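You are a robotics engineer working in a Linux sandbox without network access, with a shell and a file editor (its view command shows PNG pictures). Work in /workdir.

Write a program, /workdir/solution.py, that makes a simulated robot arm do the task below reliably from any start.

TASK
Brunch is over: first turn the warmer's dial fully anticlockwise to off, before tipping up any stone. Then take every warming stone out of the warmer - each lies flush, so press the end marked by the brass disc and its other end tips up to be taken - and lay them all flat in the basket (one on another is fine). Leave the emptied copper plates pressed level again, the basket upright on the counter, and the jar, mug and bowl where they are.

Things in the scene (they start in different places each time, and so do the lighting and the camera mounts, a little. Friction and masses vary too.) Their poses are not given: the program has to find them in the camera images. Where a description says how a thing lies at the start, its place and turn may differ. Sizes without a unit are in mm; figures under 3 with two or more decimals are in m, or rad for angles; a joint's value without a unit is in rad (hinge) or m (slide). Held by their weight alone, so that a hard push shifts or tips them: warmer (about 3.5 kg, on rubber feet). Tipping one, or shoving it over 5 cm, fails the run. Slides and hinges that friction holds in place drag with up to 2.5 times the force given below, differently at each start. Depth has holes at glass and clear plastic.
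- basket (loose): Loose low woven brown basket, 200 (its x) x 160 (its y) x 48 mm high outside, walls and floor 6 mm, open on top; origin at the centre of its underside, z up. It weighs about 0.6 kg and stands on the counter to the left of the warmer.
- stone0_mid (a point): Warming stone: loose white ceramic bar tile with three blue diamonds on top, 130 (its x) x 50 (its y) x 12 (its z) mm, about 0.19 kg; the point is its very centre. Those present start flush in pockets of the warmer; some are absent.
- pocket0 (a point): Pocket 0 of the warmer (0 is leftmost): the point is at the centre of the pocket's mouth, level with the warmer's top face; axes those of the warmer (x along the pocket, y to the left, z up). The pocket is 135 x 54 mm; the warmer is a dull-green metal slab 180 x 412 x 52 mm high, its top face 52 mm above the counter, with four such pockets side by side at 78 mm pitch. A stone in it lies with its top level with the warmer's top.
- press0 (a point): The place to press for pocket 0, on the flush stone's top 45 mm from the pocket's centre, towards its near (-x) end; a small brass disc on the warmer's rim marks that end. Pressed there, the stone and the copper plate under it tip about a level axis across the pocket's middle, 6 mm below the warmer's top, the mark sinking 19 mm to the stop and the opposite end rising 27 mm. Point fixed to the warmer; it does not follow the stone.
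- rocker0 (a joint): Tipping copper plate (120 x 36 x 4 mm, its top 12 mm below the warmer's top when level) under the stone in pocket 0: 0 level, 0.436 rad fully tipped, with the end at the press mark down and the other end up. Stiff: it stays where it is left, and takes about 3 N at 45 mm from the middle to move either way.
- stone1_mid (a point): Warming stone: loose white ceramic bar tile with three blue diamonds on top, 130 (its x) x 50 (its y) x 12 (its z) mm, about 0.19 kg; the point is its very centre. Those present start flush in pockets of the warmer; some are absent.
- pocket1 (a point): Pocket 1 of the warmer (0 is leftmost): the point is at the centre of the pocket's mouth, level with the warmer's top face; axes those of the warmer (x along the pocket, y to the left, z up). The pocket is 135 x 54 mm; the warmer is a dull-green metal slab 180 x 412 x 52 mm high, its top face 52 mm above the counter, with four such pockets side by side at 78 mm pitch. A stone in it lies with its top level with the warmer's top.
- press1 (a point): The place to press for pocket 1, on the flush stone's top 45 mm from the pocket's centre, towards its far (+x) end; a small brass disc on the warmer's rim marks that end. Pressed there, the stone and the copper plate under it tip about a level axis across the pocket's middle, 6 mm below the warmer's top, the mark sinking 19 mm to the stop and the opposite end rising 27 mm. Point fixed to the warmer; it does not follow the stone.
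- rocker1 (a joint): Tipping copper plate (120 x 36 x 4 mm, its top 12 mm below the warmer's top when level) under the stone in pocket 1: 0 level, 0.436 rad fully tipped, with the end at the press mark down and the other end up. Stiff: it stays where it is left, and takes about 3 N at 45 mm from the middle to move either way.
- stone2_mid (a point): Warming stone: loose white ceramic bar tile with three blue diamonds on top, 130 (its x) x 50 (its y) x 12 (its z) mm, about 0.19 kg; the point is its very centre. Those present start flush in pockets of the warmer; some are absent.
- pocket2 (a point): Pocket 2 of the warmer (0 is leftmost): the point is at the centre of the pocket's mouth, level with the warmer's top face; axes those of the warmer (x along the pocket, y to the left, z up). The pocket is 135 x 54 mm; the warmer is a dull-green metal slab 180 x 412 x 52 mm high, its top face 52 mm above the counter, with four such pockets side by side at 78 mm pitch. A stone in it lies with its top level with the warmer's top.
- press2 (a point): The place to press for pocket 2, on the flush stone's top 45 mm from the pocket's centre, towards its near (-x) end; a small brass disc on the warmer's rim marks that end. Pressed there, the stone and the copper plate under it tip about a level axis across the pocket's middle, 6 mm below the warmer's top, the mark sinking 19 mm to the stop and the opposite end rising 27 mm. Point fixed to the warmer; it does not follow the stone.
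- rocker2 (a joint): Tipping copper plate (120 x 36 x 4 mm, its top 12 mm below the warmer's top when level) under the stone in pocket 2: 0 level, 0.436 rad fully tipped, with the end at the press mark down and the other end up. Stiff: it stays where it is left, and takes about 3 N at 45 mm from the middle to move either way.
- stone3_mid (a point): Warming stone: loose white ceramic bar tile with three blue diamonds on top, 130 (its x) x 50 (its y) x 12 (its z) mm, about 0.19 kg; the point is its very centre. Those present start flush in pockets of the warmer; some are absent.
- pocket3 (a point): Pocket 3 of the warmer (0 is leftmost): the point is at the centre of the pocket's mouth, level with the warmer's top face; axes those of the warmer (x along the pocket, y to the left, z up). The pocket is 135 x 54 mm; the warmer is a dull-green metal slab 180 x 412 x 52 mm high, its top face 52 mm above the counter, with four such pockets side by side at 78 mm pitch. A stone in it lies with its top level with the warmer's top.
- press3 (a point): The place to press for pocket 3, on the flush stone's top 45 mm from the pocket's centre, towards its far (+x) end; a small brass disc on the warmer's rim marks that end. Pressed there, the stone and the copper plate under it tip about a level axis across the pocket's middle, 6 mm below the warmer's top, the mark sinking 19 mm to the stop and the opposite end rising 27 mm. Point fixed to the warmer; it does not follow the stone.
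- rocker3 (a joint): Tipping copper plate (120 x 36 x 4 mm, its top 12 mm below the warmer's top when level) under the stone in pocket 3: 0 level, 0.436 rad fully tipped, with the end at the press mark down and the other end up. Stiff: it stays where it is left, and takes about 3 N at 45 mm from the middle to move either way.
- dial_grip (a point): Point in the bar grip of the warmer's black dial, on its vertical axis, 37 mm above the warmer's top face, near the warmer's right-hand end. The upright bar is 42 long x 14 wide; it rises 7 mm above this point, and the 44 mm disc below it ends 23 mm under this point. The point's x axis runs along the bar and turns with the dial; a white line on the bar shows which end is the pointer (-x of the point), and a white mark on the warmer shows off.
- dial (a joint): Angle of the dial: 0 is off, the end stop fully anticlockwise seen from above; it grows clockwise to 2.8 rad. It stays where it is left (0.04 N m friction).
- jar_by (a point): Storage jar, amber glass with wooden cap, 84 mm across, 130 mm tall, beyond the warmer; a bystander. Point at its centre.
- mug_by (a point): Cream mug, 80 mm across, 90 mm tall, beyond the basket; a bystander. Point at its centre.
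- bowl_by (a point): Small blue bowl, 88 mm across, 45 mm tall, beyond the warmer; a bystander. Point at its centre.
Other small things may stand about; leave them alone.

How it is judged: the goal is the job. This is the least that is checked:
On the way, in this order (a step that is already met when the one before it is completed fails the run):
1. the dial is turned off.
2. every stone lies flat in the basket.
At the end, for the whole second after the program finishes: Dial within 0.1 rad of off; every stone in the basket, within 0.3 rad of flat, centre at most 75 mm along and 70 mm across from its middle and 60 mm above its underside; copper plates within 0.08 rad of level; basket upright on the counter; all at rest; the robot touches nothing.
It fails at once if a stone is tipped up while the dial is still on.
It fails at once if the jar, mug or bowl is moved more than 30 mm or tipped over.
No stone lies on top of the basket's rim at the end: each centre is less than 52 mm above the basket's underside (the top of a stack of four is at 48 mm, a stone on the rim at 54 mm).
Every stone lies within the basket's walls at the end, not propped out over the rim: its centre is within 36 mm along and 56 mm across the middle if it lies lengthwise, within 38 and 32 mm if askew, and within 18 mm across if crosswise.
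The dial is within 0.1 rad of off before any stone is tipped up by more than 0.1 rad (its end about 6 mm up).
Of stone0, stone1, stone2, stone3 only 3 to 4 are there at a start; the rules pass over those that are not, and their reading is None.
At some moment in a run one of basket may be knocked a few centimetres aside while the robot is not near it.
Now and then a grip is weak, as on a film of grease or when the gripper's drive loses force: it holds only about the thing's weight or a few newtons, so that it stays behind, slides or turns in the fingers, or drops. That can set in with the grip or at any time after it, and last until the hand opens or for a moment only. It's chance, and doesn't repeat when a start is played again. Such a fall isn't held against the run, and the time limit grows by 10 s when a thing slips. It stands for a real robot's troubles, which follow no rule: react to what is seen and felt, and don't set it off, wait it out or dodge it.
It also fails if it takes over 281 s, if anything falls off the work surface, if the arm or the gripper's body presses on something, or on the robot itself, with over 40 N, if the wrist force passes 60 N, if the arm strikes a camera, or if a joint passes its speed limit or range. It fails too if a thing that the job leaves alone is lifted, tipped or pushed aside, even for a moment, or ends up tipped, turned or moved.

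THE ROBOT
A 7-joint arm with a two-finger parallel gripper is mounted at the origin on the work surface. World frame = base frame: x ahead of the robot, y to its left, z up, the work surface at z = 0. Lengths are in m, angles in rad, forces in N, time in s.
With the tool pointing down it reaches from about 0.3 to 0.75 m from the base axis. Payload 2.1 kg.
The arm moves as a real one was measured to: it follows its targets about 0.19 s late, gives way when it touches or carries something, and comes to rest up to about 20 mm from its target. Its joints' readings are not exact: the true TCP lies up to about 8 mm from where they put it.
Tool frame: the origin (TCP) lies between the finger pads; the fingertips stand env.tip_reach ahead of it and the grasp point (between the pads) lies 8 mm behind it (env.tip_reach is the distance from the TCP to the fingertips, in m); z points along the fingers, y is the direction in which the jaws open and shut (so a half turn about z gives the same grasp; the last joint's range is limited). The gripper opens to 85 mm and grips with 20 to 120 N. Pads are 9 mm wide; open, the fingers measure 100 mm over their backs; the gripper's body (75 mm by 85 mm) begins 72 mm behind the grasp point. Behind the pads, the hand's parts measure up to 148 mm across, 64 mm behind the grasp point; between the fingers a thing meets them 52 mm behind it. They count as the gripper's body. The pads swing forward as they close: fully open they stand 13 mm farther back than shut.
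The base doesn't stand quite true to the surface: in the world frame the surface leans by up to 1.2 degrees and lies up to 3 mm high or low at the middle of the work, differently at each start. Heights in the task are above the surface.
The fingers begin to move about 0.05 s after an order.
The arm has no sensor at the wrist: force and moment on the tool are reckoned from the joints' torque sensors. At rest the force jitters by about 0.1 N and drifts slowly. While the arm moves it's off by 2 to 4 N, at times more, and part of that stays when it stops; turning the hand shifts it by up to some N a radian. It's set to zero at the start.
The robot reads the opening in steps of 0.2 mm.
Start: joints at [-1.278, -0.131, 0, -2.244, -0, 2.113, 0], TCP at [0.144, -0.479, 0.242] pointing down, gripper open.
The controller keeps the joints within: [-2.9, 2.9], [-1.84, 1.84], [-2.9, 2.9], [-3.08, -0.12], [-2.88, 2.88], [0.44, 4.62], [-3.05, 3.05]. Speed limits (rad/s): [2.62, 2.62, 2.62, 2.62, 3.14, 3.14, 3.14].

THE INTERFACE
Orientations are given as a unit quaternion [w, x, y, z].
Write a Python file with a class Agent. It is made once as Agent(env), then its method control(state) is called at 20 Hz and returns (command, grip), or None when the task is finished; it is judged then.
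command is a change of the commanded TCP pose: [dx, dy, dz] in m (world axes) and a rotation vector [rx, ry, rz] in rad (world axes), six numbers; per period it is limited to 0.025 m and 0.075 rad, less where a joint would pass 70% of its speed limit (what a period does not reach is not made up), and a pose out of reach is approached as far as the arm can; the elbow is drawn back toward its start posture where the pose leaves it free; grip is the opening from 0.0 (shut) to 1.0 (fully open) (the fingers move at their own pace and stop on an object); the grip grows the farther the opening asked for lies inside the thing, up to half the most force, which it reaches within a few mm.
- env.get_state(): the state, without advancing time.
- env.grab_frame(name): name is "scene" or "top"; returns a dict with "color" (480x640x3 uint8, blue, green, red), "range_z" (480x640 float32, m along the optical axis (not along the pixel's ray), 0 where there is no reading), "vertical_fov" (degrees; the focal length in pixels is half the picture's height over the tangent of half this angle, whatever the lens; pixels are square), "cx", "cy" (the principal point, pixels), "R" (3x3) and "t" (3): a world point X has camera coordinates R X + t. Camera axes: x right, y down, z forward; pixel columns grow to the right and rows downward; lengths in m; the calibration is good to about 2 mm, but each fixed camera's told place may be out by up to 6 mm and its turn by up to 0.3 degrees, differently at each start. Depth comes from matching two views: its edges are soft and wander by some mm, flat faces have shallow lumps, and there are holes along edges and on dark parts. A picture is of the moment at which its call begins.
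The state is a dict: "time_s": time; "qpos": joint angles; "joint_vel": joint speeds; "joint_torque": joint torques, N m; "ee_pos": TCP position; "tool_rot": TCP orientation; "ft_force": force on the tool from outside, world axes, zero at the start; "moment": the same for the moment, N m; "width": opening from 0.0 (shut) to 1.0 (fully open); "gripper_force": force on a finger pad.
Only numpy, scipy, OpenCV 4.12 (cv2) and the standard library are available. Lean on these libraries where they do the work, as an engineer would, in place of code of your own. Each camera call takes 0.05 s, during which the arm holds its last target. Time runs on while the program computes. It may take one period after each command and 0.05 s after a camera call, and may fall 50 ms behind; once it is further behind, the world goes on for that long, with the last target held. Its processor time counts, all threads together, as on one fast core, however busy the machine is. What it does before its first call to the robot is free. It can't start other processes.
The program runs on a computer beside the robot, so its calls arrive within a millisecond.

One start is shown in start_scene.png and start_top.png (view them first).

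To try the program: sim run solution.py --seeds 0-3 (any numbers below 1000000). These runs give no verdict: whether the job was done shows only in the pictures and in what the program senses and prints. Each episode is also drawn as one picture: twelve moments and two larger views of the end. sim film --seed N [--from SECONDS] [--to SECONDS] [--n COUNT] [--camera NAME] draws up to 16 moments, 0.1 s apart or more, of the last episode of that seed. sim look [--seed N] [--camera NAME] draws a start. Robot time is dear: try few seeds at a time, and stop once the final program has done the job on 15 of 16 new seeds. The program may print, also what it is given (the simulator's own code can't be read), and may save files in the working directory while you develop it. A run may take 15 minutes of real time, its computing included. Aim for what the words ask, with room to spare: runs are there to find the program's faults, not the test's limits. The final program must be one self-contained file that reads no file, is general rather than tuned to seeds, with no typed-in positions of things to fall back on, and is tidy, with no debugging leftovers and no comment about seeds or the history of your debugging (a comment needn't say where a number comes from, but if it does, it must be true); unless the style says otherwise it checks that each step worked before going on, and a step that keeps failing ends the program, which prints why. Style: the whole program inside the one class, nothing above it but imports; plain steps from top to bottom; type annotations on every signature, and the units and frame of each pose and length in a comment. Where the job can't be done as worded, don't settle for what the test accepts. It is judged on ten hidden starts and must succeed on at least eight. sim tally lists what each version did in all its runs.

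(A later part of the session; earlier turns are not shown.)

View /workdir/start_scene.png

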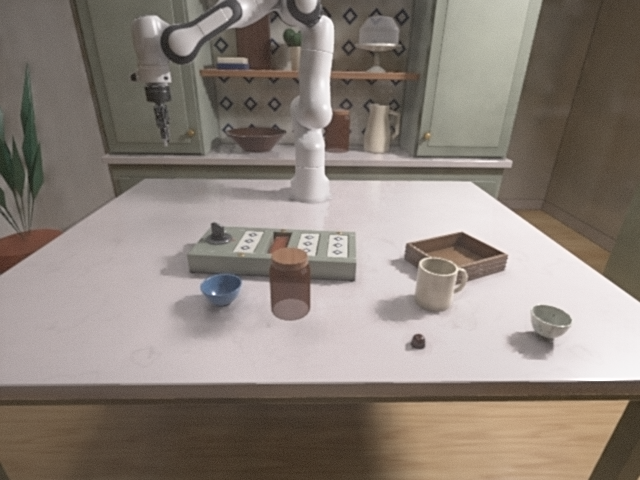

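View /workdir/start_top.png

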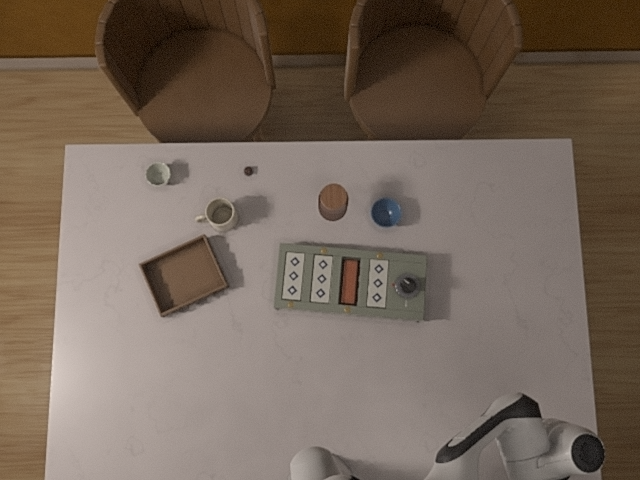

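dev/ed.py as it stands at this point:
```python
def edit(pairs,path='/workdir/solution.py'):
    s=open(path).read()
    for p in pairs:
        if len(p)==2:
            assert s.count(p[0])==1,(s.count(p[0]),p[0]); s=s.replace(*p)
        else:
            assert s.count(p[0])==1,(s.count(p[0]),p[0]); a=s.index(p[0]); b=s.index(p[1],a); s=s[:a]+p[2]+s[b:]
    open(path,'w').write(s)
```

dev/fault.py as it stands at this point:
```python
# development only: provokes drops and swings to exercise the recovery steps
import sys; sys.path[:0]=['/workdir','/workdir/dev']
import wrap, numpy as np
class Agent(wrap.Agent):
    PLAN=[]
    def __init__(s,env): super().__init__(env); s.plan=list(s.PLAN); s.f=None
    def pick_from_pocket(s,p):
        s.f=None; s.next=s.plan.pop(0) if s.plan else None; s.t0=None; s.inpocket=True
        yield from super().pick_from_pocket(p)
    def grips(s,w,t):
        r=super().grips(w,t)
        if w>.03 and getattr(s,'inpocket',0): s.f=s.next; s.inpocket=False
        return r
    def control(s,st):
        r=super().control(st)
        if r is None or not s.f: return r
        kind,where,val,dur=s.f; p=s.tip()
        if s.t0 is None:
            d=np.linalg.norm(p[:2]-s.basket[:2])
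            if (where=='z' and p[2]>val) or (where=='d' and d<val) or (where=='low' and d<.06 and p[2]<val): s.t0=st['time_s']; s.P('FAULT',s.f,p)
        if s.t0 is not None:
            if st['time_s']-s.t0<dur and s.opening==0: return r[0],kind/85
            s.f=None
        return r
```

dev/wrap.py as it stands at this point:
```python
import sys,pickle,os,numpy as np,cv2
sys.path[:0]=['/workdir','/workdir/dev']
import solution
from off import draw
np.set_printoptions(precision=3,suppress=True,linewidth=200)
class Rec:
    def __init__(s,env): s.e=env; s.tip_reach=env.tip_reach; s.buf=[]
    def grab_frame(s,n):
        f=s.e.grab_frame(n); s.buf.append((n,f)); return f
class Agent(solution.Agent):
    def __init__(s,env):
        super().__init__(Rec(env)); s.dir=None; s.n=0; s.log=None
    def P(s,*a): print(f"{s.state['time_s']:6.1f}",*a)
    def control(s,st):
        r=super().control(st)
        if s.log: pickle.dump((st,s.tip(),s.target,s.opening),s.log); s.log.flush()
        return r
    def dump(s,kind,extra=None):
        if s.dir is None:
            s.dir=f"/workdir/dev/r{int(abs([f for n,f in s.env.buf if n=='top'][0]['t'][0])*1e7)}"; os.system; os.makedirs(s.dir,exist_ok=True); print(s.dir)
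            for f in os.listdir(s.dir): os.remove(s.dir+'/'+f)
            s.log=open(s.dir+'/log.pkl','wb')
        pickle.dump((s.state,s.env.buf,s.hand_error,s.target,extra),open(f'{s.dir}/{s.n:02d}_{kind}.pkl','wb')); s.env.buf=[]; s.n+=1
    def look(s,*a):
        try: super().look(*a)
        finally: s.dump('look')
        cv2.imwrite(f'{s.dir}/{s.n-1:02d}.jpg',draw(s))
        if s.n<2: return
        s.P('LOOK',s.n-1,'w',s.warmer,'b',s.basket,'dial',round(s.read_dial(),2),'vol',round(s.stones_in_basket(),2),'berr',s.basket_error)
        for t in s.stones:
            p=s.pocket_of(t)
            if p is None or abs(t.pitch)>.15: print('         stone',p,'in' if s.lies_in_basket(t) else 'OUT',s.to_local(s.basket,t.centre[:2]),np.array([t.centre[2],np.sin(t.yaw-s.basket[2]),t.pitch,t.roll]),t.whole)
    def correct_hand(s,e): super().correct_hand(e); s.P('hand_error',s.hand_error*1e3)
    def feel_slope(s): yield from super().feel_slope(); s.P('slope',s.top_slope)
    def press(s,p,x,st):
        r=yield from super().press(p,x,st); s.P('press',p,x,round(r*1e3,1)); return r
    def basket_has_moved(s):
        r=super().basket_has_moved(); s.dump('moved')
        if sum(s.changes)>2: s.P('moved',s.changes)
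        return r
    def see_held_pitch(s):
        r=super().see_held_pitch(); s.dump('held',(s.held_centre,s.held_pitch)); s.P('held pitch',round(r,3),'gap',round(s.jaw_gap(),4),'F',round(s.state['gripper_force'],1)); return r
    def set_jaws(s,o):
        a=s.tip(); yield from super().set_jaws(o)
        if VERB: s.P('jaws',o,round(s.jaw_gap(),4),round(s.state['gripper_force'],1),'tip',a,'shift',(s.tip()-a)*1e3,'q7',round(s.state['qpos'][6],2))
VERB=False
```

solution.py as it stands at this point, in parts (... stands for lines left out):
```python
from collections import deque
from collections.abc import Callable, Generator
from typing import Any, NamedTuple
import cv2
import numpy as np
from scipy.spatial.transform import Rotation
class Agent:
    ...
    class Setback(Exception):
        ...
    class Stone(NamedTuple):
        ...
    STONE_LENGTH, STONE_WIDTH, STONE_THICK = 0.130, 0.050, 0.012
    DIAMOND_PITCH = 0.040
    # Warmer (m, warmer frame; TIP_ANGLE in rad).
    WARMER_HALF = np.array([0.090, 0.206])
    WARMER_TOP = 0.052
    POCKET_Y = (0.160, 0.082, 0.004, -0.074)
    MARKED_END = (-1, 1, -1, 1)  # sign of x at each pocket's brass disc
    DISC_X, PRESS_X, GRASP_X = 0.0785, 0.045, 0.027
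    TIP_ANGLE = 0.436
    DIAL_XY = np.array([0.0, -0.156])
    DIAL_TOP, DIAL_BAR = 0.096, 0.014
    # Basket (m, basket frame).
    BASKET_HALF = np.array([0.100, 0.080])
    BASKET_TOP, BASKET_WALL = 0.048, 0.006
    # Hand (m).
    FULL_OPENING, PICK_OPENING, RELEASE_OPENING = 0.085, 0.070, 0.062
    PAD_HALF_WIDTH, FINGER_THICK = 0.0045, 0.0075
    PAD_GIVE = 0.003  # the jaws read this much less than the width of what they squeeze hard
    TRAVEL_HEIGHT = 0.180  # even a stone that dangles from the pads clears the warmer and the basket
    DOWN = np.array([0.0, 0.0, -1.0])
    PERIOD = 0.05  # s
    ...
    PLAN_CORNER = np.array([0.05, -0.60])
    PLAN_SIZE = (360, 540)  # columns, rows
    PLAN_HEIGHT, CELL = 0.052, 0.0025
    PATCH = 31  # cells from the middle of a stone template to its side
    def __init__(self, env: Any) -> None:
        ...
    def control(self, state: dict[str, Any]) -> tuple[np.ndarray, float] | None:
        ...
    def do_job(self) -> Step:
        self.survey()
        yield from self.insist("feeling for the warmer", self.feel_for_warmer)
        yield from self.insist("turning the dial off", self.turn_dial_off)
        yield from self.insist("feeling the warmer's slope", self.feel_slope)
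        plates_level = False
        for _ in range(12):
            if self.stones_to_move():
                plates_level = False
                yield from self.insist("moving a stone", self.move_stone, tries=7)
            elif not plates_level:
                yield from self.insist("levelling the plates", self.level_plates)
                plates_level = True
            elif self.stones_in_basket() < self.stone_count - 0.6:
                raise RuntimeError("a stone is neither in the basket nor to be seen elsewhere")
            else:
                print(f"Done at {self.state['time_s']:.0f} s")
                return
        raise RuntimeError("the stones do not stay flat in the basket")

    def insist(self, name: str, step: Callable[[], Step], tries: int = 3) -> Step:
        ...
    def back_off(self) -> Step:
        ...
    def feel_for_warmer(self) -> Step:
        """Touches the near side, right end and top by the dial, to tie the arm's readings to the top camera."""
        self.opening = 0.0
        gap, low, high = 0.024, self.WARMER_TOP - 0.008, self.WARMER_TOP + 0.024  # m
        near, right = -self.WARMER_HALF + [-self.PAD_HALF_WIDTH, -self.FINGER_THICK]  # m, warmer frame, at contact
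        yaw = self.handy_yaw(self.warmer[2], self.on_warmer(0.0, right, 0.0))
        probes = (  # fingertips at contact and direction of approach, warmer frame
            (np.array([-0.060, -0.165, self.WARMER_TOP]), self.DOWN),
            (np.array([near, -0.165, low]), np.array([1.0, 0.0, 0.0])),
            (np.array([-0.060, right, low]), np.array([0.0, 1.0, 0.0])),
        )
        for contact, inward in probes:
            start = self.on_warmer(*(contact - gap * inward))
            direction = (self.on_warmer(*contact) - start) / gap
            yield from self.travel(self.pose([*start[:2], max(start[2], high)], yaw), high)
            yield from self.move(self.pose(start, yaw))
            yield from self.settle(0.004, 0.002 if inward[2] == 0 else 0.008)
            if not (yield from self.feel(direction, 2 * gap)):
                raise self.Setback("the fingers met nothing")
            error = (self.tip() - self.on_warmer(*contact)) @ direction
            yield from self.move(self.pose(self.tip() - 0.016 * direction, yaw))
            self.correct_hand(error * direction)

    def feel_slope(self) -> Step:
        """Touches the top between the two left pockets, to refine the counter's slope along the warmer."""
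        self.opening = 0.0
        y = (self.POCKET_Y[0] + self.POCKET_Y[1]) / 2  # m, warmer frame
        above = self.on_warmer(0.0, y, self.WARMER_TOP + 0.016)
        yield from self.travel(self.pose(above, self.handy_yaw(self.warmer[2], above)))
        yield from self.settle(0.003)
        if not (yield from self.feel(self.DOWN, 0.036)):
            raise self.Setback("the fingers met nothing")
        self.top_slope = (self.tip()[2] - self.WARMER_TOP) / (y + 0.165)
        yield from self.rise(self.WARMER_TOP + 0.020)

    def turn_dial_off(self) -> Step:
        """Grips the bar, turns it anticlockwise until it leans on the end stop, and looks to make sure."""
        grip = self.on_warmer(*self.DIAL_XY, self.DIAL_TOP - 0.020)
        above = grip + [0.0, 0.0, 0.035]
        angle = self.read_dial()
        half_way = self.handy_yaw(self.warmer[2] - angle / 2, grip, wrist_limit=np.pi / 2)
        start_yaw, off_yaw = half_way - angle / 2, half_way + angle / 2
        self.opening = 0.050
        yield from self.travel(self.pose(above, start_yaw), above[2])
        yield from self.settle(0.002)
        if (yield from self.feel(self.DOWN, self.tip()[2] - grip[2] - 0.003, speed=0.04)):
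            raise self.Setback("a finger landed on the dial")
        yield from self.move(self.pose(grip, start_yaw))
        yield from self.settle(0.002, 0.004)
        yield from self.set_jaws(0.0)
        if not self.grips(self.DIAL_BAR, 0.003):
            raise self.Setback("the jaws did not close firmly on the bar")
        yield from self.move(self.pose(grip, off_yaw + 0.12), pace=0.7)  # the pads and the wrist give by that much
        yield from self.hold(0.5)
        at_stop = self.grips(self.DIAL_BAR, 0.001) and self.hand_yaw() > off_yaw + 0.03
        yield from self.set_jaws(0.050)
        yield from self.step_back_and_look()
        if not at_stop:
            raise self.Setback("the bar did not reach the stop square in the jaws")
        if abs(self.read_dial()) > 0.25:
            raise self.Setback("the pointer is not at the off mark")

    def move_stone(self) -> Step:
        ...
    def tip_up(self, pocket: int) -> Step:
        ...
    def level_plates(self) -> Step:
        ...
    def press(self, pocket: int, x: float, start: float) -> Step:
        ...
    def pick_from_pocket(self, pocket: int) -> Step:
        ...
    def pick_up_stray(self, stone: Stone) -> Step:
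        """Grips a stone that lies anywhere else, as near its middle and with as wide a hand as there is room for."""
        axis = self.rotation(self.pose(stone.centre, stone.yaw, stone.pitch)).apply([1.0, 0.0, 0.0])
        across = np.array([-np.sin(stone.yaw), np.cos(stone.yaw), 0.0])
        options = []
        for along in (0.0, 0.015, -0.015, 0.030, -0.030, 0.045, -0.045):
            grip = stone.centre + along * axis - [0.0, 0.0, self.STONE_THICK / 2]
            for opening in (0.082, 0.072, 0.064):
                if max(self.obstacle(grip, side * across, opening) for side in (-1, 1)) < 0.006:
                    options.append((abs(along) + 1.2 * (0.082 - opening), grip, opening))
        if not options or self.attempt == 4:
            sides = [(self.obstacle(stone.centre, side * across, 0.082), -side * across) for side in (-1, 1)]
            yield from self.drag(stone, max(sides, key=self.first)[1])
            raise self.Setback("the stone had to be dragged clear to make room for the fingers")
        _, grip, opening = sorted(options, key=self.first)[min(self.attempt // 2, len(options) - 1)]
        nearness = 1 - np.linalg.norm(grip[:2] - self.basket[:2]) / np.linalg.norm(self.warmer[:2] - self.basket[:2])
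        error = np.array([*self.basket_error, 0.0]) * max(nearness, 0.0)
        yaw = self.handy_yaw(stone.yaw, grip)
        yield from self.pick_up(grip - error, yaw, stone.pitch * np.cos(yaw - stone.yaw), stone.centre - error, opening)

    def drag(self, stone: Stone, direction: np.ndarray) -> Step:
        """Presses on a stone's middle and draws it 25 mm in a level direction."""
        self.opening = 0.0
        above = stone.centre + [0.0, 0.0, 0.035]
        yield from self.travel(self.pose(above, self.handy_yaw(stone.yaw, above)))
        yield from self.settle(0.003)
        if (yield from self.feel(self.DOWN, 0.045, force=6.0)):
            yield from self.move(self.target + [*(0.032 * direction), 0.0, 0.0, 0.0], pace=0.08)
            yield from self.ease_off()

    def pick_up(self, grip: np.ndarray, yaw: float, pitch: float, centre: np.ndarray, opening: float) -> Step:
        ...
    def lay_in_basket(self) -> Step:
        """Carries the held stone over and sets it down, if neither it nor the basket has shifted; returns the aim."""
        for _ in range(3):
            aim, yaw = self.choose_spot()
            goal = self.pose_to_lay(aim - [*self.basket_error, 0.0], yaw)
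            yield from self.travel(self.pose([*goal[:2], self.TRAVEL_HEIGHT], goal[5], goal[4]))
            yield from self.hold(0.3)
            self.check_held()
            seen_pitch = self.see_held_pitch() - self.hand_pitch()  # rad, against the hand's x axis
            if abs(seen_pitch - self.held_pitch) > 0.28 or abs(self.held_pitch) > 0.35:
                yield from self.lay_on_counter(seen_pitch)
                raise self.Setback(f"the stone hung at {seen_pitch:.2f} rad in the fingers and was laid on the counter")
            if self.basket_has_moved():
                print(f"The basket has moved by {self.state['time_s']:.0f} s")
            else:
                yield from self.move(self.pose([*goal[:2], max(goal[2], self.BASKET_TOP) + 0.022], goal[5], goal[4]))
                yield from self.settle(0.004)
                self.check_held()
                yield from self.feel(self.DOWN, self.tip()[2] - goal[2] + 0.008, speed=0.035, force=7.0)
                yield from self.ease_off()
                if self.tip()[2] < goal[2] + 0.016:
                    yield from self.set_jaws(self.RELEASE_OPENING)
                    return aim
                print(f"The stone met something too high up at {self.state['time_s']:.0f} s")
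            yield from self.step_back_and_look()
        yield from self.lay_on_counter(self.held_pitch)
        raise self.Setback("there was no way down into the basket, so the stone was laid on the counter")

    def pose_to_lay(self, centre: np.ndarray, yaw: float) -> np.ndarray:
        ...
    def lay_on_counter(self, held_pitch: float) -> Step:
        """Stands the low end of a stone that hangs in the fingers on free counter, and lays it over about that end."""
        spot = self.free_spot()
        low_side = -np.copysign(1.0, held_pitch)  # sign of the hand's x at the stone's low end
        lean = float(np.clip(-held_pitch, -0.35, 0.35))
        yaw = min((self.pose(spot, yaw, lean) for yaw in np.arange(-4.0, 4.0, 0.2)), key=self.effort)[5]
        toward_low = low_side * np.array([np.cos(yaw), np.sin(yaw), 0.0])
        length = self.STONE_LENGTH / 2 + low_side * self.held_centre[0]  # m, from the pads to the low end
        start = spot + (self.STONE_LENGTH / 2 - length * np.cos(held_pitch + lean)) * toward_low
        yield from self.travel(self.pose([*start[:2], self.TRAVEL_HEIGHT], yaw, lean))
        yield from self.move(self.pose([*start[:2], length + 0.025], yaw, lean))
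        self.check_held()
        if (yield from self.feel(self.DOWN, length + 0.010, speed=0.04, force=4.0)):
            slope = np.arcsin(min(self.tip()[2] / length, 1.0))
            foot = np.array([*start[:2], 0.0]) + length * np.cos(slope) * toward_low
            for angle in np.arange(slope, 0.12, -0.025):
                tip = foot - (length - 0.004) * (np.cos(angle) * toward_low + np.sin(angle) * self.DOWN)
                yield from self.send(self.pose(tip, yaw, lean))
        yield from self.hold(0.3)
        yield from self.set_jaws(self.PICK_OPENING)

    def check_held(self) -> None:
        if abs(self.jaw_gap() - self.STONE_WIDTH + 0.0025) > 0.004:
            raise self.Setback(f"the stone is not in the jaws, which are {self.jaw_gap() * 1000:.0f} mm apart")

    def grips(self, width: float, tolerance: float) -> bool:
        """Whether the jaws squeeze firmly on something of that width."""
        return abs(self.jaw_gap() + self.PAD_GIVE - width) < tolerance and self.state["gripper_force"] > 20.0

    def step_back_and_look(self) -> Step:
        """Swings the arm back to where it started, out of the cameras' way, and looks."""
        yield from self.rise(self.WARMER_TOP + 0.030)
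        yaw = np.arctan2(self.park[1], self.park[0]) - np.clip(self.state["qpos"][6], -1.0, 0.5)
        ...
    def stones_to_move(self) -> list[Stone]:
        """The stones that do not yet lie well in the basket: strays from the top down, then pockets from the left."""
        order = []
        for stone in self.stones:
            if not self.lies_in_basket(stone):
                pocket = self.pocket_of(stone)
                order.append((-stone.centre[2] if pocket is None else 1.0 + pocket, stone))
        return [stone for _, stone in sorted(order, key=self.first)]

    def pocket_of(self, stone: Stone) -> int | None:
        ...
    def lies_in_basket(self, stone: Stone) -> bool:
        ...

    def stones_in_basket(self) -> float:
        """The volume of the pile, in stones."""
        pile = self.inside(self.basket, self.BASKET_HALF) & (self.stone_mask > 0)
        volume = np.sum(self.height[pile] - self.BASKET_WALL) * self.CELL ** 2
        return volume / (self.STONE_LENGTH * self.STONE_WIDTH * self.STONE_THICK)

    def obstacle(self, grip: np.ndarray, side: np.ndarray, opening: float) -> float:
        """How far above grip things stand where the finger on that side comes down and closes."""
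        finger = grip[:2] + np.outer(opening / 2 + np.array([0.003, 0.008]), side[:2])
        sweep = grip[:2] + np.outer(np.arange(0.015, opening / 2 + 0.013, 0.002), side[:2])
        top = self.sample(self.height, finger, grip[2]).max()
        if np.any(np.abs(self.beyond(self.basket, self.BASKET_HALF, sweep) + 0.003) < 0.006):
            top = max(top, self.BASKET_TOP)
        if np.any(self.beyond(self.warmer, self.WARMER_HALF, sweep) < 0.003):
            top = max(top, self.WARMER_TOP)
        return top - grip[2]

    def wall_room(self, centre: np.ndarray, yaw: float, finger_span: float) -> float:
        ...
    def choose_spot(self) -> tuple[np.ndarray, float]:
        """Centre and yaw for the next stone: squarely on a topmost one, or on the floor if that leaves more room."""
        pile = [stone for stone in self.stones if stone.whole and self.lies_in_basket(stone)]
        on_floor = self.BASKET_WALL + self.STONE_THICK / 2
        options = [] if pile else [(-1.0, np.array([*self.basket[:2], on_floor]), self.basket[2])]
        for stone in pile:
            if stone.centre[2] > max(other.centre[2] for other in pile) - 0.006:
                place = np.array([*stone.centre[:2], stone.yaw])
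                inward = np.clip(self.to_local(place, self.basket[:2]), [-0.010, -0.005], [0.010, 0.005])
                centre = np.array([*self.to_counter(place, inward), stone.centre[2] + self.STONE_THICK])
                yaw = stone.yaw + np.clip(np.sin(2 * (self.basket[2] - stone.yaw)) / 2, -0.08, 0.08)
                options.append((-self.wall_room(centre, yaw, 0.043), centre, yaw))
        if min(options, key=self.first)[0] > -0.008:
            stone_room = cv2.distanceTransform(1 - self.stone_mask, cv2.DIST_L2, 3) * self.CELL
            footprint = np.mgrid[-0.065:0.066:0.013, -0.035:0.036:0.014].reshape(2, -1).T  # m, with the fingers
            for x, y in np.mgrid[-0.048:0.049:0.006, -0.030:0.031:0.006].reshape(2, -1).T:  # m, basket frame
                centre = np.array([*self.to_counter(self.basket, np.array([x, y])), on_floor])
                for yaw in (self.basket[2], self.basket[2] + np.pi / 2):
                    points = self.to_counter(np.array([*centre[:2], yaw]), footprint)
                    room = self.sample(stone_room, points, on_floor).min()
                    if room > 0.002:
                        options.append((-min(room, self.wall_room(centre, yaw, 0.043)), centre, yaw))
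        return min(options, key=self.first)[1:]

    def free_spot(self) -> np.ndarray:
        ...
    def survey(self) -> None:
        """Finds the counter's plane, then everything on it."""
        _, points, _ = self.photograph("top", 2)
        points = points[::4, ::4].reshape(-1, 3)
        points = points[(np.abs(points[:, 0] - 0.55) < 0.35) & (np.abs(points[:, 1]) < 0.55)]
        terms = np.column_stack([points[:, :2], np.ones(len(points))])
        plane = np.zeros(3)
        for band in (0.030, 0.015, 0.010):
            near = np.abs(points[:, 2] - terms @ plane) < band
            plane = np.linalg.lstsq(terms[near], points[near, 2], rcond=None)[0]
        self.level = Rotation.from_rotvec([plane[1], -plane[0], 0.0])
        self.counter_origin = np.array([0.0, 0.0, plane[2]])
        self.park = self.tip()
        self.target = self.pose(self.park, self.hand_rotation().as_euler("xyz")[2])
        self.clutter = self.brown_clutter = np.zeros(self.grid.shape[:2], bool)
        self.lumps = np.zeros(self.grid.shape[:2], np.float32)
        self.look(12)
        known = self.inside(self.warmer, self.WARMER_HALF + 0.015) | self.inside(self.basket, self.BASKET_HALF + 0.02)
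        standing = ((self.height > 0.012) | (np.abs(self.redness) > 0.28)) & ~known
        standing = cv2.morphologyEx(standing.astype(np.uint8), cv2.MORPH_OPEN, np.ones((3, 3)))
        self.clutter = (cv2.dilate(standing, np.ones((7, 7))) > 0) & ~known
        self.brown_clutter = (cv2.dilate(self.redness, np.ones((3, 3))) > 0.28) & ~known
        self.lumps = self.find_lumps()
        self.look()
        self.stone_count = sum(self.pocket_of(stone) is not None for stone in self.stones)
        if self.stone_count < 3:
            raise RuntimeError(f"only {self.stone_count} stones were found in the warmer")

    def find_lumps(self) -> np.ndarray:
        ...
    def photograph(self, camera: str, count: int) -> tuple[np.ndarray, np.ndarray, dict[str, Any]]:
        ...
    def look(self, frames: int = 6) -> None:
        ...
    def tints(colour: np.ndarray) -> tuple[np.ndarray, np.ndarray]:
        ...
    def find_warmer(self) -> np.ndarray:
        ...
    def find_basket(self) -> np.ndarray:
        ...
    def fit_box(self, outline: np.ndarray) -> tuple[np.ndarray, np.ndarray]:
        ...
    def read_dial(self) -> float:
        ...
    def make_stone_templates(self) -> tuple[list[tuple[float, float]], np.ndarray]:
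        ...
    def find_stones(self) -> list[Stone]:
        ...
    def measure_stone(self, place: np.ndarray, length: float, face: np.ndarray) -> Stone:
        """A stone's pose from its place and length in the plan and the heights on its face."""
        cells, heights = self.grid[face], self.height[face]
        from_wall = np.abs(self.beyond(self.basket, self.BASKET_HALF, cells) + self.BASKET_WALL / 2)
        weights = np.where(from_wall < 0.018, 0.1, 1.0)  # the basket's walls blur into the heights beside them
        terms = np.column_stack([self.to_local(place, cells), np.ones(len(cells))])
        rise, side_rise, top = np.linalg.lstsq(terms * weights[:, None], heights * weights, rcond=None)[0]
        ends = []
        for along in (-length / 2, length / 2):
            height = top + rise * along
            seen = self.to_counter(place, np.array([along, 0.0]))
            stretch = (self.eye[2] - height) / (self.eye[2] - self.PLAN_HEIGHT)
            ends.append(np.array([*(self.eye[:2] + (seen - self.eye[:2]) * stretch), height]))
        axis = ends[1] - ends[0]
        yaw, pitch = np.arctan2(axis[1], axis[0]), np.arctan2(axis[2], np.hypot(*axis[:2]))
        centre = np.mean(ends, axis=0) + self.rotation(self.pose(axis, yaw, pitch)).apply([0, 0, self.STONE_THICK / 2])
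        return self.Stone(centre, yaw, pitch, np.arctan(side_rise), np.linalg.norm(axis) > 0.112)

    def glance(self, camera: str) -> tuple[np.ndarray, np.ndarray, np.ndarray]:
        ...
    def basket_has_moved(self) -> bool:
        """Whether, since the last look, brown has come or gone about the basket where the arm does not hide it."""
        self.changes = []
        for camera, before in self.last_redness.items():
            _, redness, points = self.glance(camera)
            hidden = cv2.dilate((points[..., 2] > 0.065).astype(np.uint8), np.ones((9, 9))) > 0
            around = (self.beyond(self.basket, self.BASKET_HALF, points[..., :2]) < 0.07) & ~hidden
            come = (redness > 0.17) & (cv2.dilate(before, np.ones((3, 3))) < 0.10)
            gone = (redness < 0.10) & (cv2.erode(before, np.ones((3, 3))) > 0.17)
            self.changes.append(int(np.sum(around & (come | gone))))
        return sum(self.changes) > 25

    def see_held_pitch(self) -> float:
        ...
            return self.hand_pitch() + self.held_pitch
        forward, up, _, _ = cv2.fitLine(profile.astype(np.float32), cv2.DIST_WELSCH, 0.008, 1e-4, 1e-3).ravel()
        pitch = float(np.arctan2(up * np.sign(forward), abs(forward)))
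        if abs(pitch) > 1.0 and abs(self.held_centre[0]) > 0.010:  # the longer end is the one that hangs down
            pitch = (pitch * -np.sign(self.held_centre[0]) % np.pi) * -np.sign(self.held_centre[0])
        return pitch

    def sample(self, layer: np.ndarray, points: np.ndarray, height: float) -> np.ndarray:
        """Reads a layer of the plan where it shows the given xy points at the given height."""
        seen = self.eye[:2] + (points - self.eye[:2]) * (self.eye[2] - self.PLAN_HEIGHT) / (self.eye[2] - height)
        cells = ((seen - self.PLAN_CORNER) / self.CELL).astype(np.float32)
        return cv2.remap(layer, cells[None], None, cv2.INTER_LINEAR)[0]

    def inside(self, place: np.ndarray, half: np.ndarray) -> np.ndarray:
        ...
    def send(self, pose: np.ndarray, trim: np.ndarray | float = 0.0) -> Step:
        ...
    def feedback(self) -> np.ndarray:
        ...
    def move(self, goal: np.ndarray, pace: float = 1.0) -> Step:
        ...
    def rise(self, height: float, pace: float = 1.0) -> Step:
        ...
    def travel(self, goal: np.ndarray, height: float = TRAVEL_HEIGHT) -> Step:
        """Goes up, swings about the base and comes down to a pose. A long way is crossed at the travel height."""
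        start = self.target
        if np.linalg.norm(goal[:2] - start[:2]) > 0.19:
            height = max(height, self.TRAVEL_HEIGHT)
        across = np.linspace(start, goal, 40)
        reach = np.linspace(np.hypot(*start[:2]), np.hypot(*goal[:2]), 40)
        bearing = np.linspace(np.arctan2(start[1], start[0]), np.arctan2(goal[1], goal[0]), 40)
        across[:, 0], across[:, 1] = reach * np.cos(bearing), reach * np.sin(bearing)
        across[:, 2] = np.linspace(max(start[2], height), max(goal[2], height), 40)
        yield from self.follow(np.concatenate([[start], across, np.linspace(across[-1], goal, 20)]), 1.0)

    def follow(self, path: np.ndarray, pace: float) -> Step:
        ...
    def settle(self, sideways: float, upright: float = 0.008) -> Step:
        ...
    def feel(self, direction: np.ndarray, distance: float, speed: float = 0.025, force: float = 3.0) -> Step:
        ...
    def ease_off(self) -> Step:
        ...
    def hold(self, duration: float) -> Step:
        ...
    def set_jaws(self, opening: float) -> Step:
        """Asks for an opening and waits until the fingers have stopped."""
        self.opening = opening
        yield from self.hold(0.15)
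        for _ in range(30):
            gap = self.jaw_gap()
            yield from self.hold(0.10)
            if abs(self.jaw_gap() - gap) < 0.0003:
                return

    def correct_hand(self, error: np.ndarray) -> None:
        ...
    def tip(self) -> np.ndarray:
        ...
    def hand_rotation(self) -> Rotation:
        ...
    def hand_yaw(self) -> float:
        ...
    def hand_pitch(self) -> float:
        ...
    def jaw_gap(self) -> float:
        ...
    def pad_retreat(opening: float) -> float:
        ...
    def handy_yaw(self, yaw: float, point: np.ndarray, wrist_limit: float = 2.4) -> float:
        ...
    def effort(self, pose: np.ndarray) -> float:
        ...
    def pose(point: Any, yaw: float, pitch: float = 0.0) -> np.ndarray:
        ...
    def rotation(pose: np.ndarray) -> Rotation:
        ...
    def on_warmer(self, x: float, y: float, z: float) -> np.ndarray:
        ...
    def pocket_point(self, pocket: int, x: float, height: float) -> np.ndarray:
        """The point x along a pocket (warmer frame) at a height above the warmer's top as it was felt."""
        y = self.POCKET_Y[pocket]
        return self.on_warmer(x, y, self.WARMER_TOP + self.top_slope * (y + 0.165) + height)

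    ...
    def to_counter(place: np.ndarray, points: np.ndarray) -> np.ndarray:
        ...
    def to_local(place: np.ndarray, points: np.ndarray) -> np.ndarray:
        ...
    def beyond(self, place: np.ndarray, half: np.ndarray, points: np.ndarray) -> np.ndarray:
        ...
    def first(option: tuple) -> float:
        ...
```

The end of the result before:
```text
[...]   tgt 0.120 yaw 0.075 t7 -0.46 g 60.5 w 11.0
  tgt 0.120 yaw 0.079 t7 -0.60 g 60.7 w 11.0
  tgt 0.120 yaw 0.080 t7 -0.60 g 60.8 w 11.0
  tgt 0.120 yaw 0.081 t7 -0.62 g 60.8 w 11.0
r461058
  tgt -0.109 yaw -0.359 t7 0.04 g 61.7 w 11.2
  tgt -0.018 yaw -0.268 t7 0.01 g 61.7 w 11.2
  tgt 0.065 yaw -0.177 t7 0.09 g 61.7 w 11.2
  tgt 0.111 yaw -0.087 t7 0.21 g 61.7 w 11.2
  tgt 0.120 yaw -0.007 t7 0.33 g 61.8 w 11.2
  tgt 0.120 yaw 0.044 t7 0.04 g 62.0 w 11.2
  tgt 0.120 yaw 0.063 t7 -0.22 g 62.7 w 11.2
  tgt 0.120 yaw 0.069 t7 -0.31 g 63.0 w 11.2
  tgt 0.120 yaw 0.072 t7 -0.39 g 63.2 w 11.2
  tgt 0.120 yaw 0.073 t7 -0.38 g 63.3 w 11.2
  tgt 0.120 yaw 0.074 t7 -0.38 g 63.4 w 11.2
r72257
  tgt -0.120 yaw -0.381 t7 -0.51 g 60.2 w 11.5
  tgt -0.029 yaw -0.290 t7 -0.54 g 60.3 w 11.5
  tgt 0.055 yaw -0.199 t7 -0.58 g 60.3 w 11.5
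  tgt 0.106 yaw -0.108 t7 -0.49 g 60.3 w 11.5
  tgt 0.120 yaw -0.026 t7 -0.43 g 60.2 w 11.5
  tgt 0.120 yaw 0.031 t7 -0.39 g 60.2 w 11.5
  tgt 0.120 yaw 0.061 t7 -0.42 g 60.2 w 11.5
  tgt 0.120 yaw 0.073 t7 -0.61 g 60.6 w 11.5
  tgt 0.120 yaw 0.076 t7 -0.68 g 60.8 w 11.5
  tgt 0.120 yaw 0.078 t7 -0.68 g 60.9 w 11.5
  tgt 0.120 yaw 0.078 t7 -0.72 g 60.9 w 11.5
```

```bash
cd /workdir/dev; python3 - <<'E'
from ed import edit
edit([
("gap, low, high = 0.024,","gap, low, high = 0.030,"),
("self.WARMER_TOP - 0.008, self.WARMER_TOP + 0.024","self.WARMER_TOP - 0.008, self.WARMER_TOP + 0.030"),
("np.array([-0.060, -0.165, self.WARMER_TOP])","np.array([-0.064, self.FEEL_Y, self.WARMER_TOP])"),
("np.array([near, -0.165, low])","np.array([near, self.FEEL_Y, low])"),
("(self.tip()[2] - self.WARMER_TOP) / (y + 0.165)","(self.tip()[2] - self.WARMER_TOP) / (y - self.FEEL_Y)"),
("self.top_slope * (y + 0.165)","self.top_slope * (y - self.FEEL_Y)"),
("    TIP_ANGLE = 0.436\n","    FEEL_Y = -0.165  # where its top and near side are touched, well clear of the stones\n    TIP_ANGLE = 0.436\n"),
("off_yaw + 0.12), pace=0.7)  # the pads and the wrist give by that much","off_yaw + 0.16), pace=0.7)  # the pads and the wrist take up the excess"),
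("self.turn_dial_off)","self.turn_dial_off, tries=4)"),
("abs(self.read_dial()) > 0.25","abs(self.read_dial()) > 0.3"),
("        options = []\n        for along in (0.0, 0.015","        _, grip, opening = sorted",'''        options = []
        for along in (0.0, 0.015, -0.015, 0.030, -0.030, 0.045, -0.045):
            grip = stone.centre + along * axis - [0.0, 0.0, self.STONE_THICK / 2]
            if self.bystander_room(grip, stone.yaw) > 0.0:
                for opening in (0.082, 0.072, 0.064):
                    if max(self.obstacle(grip, side * across, opening) for side in (-1, 1)) < 0.006:
                        options.append((abs(along) + 1.2 * (0.082 - opening), grip, opening))
        if not options or self.attempt == 4:
            sides = [(self.obstacle(stone.centre, side * across, 0.082), -side * across) for side in (-1, 1)]
            away = max(sides, key=self.first)[1]
            if self.bystander_room(stone.centre, stone.yaw) <= 0.0:
                offsets = stone.centre[:2] - self.bystanders[:, :2]
                nearest = offsets[np.argmin(np.linalg.norm(offsets, axis=1))]
                away = np.array([*nearest, 0.0]) / np.linalg.norm(nearest)
            yield from self.drag(stone, away)
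            raise self.Setback("the stone had to be dragged clear to make room for the hand")
'''),
('''        """Presses on a stone's middle and draws it 25 mm in a level direction."""''','''        """Presses on a stone's middle and draws it about 30 mm in a level direction, the hand's thin side first."""'''),
("self.handy_yaw(stone.yaw, above)))","self.handy_yaw(np.arctan2(direction[1], direction[0]), above)))"),
("(0.032 * direction)","(0.036 * direction)"),
("    def obstacle(",'''    def bystander_room(self, grip: np.ndarray, yaw: float) -> float:
        """Least distance from the open hand, with its fingertips at grip, to the things that must be left alone."""
        place = np.array([*grip[:2], yaw])
        body = self.beyond(place, np.array([0.050, 0.078]), self.bystanders[:, :2])
        fingers = self.beyond(place, np.array([0.025, 0.066]), self.bystanders[:, :2])
        return float(np.min(np.where(self.bystanders[:, 2] > grip[2] + 0.040, body, fingers), initial=1.0))

    def obstacle('''),
("        self.lumps = self.find_lumps()\n",'''        solid = self.clutter & (self.height > 0.018) & (self.height < 0.200) & (self.grid[..., 0] > 0.30)
        self.bystanders = self.lift(self.grid[solid], self.height[solid])  # m, points on their tops
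        self.lumps = self.find_lumps()
'''),
("        ends = []\n        for along in (-length / 2","        axis = ends[1]",'''        along = np.array([-length / 2, length / 2])
        ends = self.lift(self.to_counter(place, np.outer(along, [1.0, 0.0])), top + rise * along)
'''),
("    def sample(",'''    def lift(self, seen: np.ndarray, heights: np.ndarray) -> np.ndarray:
        """The points at the given heights that the plan shows at the xy points seen."""
        stretch = (self.eye[2] - heights) / (self.eye[2] - self.PLAN_HEIGHT)
        return np.column_stack([self.eye[:2] + (seen - self.eye[:2]) * stretch[:, None], heights])

    def sample('''),
("            if not self.lies_in_basket(stone):\n","            if not self.lies_in_basket(stone) and (stone.whole or stone.centre[2] > 0.015):\n"),
("                yield from self.move(self.pose([*goal[:2], max(goal[2], self.BASKET_TOP)","                yield from self.ease_off()",'''                yield from self.settle(0.005, 0.020)
                if not (yield from self.feel(self.DOWN, self.tip()[2] - goal[2] - 0.035, speed=0.07, force=9.0)):
                    self.check_held()
                    yield from self.feel(self.DOWN, self.tip()[2] - goal[2] + 0.008, force=7.0)
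'''),
("        yield from self.move(self.pose([*start[:2], length + 0.025]","        yield from self.hold(0.3)\n        yield from self.set_jaws(self.PICK_OPENING)",'''        yield from self.hold(0.3)
        self.check_held()
        slope = max(-low_side * self.see_held_pitch(), 0.0)
        rest_force = self.state["ft_force"]
        landed = yield from self.feel(self.DOWN, self.tip()[2] - length * np.sin(slope) - 0.030, speed=0.07, force=7.0)
        if not landed:
            yield from self.feel(self.DOWN, self.tip()[2] - length * np.sin(slope), force=5.0)
        foot = np.array([*start[:2], 0.0]) + length * np.cos(slope) * toward_low
        length = np.linalg.norm(self.tip() - foot) - 0.003
        for angle in np.arange(slope, 0.12, -0.025):
            tip = foot - length * (np.cos(angle) * toward_low + np.sin(angle) * self.DOWN)
            yield from self.send(self.pose(tip, yaw, lean))
            if np.linalg.norm(self.state["ft_force"] - rest_force) > 20.0:
                break
        yield from self.ease_off()
'''),
("        yield from self.ease_off()\n        yield from self.hold(0.3)\n        yield from self.set_jaws(self.PICK_OPENING)","        yield from self.hold(0.15)\n        yield from self.ease_off()\n        yield from self.set_jaws(self.PICK_OPENING)"),
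('''        if np.linalg.norm(goal[:2] - start[:2]) > 0.19:
            height = max(height, self.TRAVEL_HEIGHT)
''',''),
('''        bearing = np.linspace(np.arctan2(start[1]''','''        if np.linalg.norm(goal[:2] - start[:2]) > 0.19:
            height = max(height, self.TRAVEL_HEIGHT)
            reach -= max(reach.mean() - 0.56, 0.0) * np.sin(np.linspace(0.0, np.pi, 40))  # away from the bystanders
        bearing = np.linspace(np.arctan2(start[1]'''),
("        return sum(self.changes) > 25","        return sum(self.changes) > 25"),
])
E
cat > f2.py <<'E'
import sys; sys.path[:0]=['/workdir','/workdir/dev']
import fault
class Agent(fault.Agent):
    PLAN=[None,(49.5,'z',.16,9.0),(60,'d',.27,.5),(49.6,'low',.15,9.)]
E
cd ..; time sim run dev/f2.py --seeds 4; sim run dev/wrap.py --seeds 3,6
```

```text
seed 4: ran (207.14 s, 1.14 s of it while the program computed)
  peaks (forces smoothed over 0.04 s; joint_speed as a share of its limit): {'wrist_N': 21.64, 'joint_speed': 0.5}
  printed:
    /workdir/dev/r85525
       0.0 LOOK 1 w [ 0.57  -0.038 -0.176] b [0.447 0.337 2.723] dial 2.4 vol 0.02 berr [0. 0.]
       6.3 hand_error [0.    0.    6.072]
      10.1 hand_error [ 4.927 -0.878  6.072]
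      14.1 hand_error [ 4.631 -2.54   6.072]
      27.1 LOOK 2 w [ 0.57  -0.038 -0.177] b [0.447 0.337 2.723] dial 0.12 vol 0.04 berr [0. 0.]
      32.9 slope 0.0026365844397366884
      36.9 press 0 -0.045 22.5
      43.1 held pitch 0.02 gap 0.0465 F 63.5
      43.1 moved [16, 45]
    The basket has moved by 43 s
      46.2 LOOK 5 w [ 0.57  -0.038 -0.176] b [0.447 0.337 2.723] dial 0.12 vol 0.02 berr [0. 0.]
      49.8 held pitch -0.021 gap 0.0465 F 63.5
      58.7 LOOK 8 w [ 0.57  -0.038 -0.176] b [0.447 0.337 2.723] dial 0.12 vol 0.84 berr [0. 0.]
             stone None in [ 0.002 -0.001] [ 0.011 -0.002 -0.004 -0.009] True
      65.8 press 1 0.045 21.6
      71.0 FAULT (49.5, 'z', 0.16, 9.0) [0.557 0.042 0.162]
      72.4 held pitch -1.255 gap 0.0496 F 5.0
      73.6 held pitch -1.11 gap 0.0496 F 5.0
    Setback at 79 s in moving a stone: the stone hung at -1.40 rad in the fingers and was laid on the counter
      83.2 LOOK 11 w [ 0.57  -0.038 -0.177] b [0.446 0.337 2.723] dial 0.12 vol 0.96 berr [-0.001  0.001]
             stone None in [ 0.001 -0.001] [ 0.012 -0.001 -0.002 -0.049] True
             stone None OUT [0.231 0.021] [ 0.004 -0.041 -0.03   0.029] True
      94.2 held pitch -0.061 gap 0.0466 F 64.2
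     102.8 LOOK 14 w [ 0.57  -0.038 -0.176] b [0.447 0.337 2.723] dial 0.12 vol 1.77 berr [-0.001  0.001]
             stone None in [0.002 0.001] [ 0.023  0.003  0.018 -0.093] True
     109.1 press 2 -0.045 21.7
    Setback at 114 s in moving a stone: the stone is not in the jaws, which are 0 mm apart
     116.4 LOOK 15 w [ 0.57  -0.038 -0.176] b [0.447 0.337 2.723] dial 0.12 vol 1.72 berr [-0.002  0.001]
             stone None in [0.002 0.001] [ 0.022 -0.004 -0.018 -0.081] True
             stone 2 OUT [-0.257  0.29 ] [ 0.044  0.241 -0.372  0.059] True
     122.7 press 2 -0.045 20.2
     129.2 held pitch 0.006 gap 0.0465 F 63.1
     130.8 FAULT (49.6, 'low', 0.15, 9.0) [0.483 0.322 0.15 ]
    The stone met something too high up at 131 s
     134.3 LOOK 18 w [ 0.57  -0.039 -0.176] b [0.447 0.337 2.723] dial 0.14 vol 1.76 berr [-0.002  0.001]
             stone None in [0.002 0.001] [ 0.023 -0.005 -0.02  -0.088] True
     137.9 held pitch 1.508 gap 0.0496 F 4.3
     139.2 held pitch 1.334 gap 0.0496 F 4.3
    Setback at 143 s in moving a stone: the stone hung at 1.75 rad in the fingers and was laid on the counter
     146.1 LOOK 21 w [ 0.57  -0.039 -0.176] b [0.447 0.337 2.726] dial 0.14 vol 1.72 berr [-0.002  0.001]
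             stone None in [0.002 0.001] [ 0.023  0.002  0.024 -0.091] True
             stone None OUT [-0.012  0.204] [ 0.005 -0.038  0.002  0.005] True
     155.8 held pitch -0.051 gap 0.0465 F 64.6
     164.0 LOOK 24 w [ 0.57  -0.039 -0.176] b [0.447 0.337 2.723] dial 0.14 vol 2.72 berr [-0.002  0.001]
             stone None in [-0.002 -0.001] [ 0.034  0.002  0.015 -0.037] True
     170.4 press 3 0.045 21.5
     177.4 held pitch -0.088 gap 0.046 F 63.1
     185.2 LOOK 27 w [ 0.57  -0.039 -0.176] b [0.446 0.337 2.726] dial 0.14 vol 3.78 berr [-0.001  0.001]
             stone None in [-0.002  0.002] [ 0.046 -0.037  0.002  0.004] True
     191.8 press 0 0.045 12.5
     195.9 press 1 -0.045 12.9
     199.8 press 2 0.045 12.3
     203.3 press 3 -0.045 12.6
     205.3 LOOK 28 w [ 0.57  -0.039 -0.177] b [0.446 0.337 2.726] dial 0.14 vol 3.83 berr [-0. -0.]
             stone None in [-0.002  0.002] [ 0.047 -0.038 -0.001 -0.054] True
    Done at 205 s
seed 4 drawn, picture: /workdir/pics/film_17_4.png
1 run
seed 3: ran (123.06 s, 0.61 s of it while the program computed)
  peaks (forces smoothed over 0.04 s; joint_speed as a share of its limit): {'wrist_N': 21.65, 'joint_speed': 0.61}
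  printed:
    /workdir/dev/r254090
       0.0 LOOK 1 w [ 0.512 -0.233  0.033] b [0.379 0.46  1.792] dial 2.16 vol 0.0 berr [0. 0.]
       6.1 hand_error [0.    0.    1.469]
       9.6 hand_error [-4.272 -0.14   1.469]
      14.1 hand_error [-4.343  2.028  1.469]
      26.0 LOOK 2 w [ 0.512 -0.232  0.032] b [0.379 0.46  1.789] dial 0.16 vol 0.0 berr [0. 0.]
      31.0 slope 0.0007916151542328271
      34.7 press 0 -0.045 21.7
      41.7 held pitch 0.025 gap 0.0463 F 62.6
      41.7 moved [270, 598]
    The basket has moved by 42 s
      45.0 LOOK 5 w [ 0.512 -0.232  0.034] b [0.335 0.457 1.789] dial 0.16 vol 0.0 berr [0. 0.]
      48.8 held pitch -0.014 gap 0.0463 F 62.6
      58.0 LOOK 8 w [ 0.512 -0.232  0.033] b [0.335 0.457 1.792] dial 0.16 vol 0.93 berr [0. 0.]
             stone None in [-0.003  0.002] [ 0.012 -0.01   0.023 -0.018] True
      63.6 press 2 -0.045 21.2
      70.8 held pitch 0.005 gap 0.0463 F 62.9
      79.9 LOOK 11 w [ 0.512 -0.232  0.032] b [0.335 0.457 1.796] dial 0.14 vol 1.78 berr [-0.001 -0.002]
             stone None in [-0.001  0.002] [0.023 0.02  0.007 0.004] True
      86.0 press 3 0.045 21.7
      93.6 held pitch -0.052 gap 0.0458 F 63.0
     102.1 LOOK 14 w [ 0.512 -0.232  0.034] b [0.335 0.457 1.794] dial 0.16 vol 2.88 berr [-0.002 -0.003]
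             stone None in [0.007 0.003] [ 0.035 -0.012  0.033 -0.085] True
     108.3 press 0 0.045 12.6
     111.9 press 1 -0.045 12.6
     115.8 press 2 0.045 12.5
     119.5 press 3 -0.045 12.5
     121.2 LOOK 15 w [ 0.512 -0.232  0.034] b [0.335 0.457 1.794] dial 0.16 vol 2.97 berr [-0.005  0.001]
             stone None in [0.006 0.003] [ 0.036 -0.013  0.015 -0.111] True
    Done at 121 s
seed 6: ran (127.67 s, 0.53 s of it while the program computed)
  peaks (forces smoothed over 0.04 s; joint_speed as a share of its limit): {'wrist_N': 21.77, 'joint_speed': 0.66}
  printed:
    /workdir/dev/r31709
       0.0 LOOK 1 w [ 0.479 -0.069  0.017] b [0.353 0.359 2.094] dial 2.06 vol 0.0 berr [0. 0.]
       6.0 hand_error [0.    0.    4.009]
       9.6 hand_error [-1.639 -0.028  4.009]
      14.0 hand_error [-1.663  1.387  4.009]
      25.7 LOOK 2 w [ 0.479 -0.069  0.017] b [0.353 0.399 2.09 ] dial 0.04 vol 0.0 berr [0. 0.]
      31.2 slope 0.0024467992958996827
      35.3 press 0 -0.045 22.9
      41.8 held pitch 0.02 gap 0.0463 F 62.0
      50.6 LOOK 5 w [ 0.479 -0.07   0.019] b [0.352 0.401 2.085] dial 0.06 vol 0.88 berr [0. 0.]
             stone None in [-0.005  0.004] [ 0.012 -0.028 -0.016  0.032] True
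      57.2 press 1 0.045 20.6
      64.1 held pitch -0.058 gap 0.0461 F 63.7
      72.6 LOOK 8 w [ 0.479 -0.07   0.019] b [0.352 0.401 2.085] dial 0.06 vol 1.84 berr [-0.001 -0.002]
             stone None in [0.    0.007] [ 0.023 -0.03  -0.034  0.007] True
      78.6 press 2 -0.045 21.9
    Setback at 84 s in moving a stone: the stone is not in the jaws, which are 0 mm apart
      85.6 LOOK 9 w [ 0.479 -0.07   0.017] b [0.352 0.401 2.085] dial 0.04 vol 1.93 berr [-0.005 -0.004]
             stone None in [-0.     0.008] [ 0.024 -0.03  -0.038  0.068] True
             stone 2 OUT [-0.465  0.125] [ 0.043 -0.879  0.375  0.05 ] True
      91.3 press 2 -0.045 21.0
      98.1 held pitch 0.008 gap 0.0463 F 62.2
     106.2 LOOK 12 w [ 0.479 -0.071  0.017] b [0.352 0.401 2.093] dial 0.08 vol 3.1 berr [-0.005 -0.004]
             stone None in [-0.     0.002] [ 0.035 -0.036 -0.02   0.065] True
     112.9 press 0 0.045 12.4
     116.4 press 1 -0.045 12.7
     120.3 press 2 0.045 12.3
     124.0 press 3 -0.045 12.6
     125.9 LOOK 13 w [ 0.479 -0.071  0.016] b [0.352 0.401 2.093] dial 0.08 vol 3.04 berr [-0.005 -0.004]
             stone None in [-0.     0.002] [ 0.035 -0.036 -0.015  0.029] True
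    Done at 126 s
seed 3 drawn, picture: /workdir/pics/film_19_3.png
seed 6 drawn, picture: /workdir/pics/film_19_6.png
2 run

real	5m59.011s
user	0m0.037s
sys	0m0.004s
```

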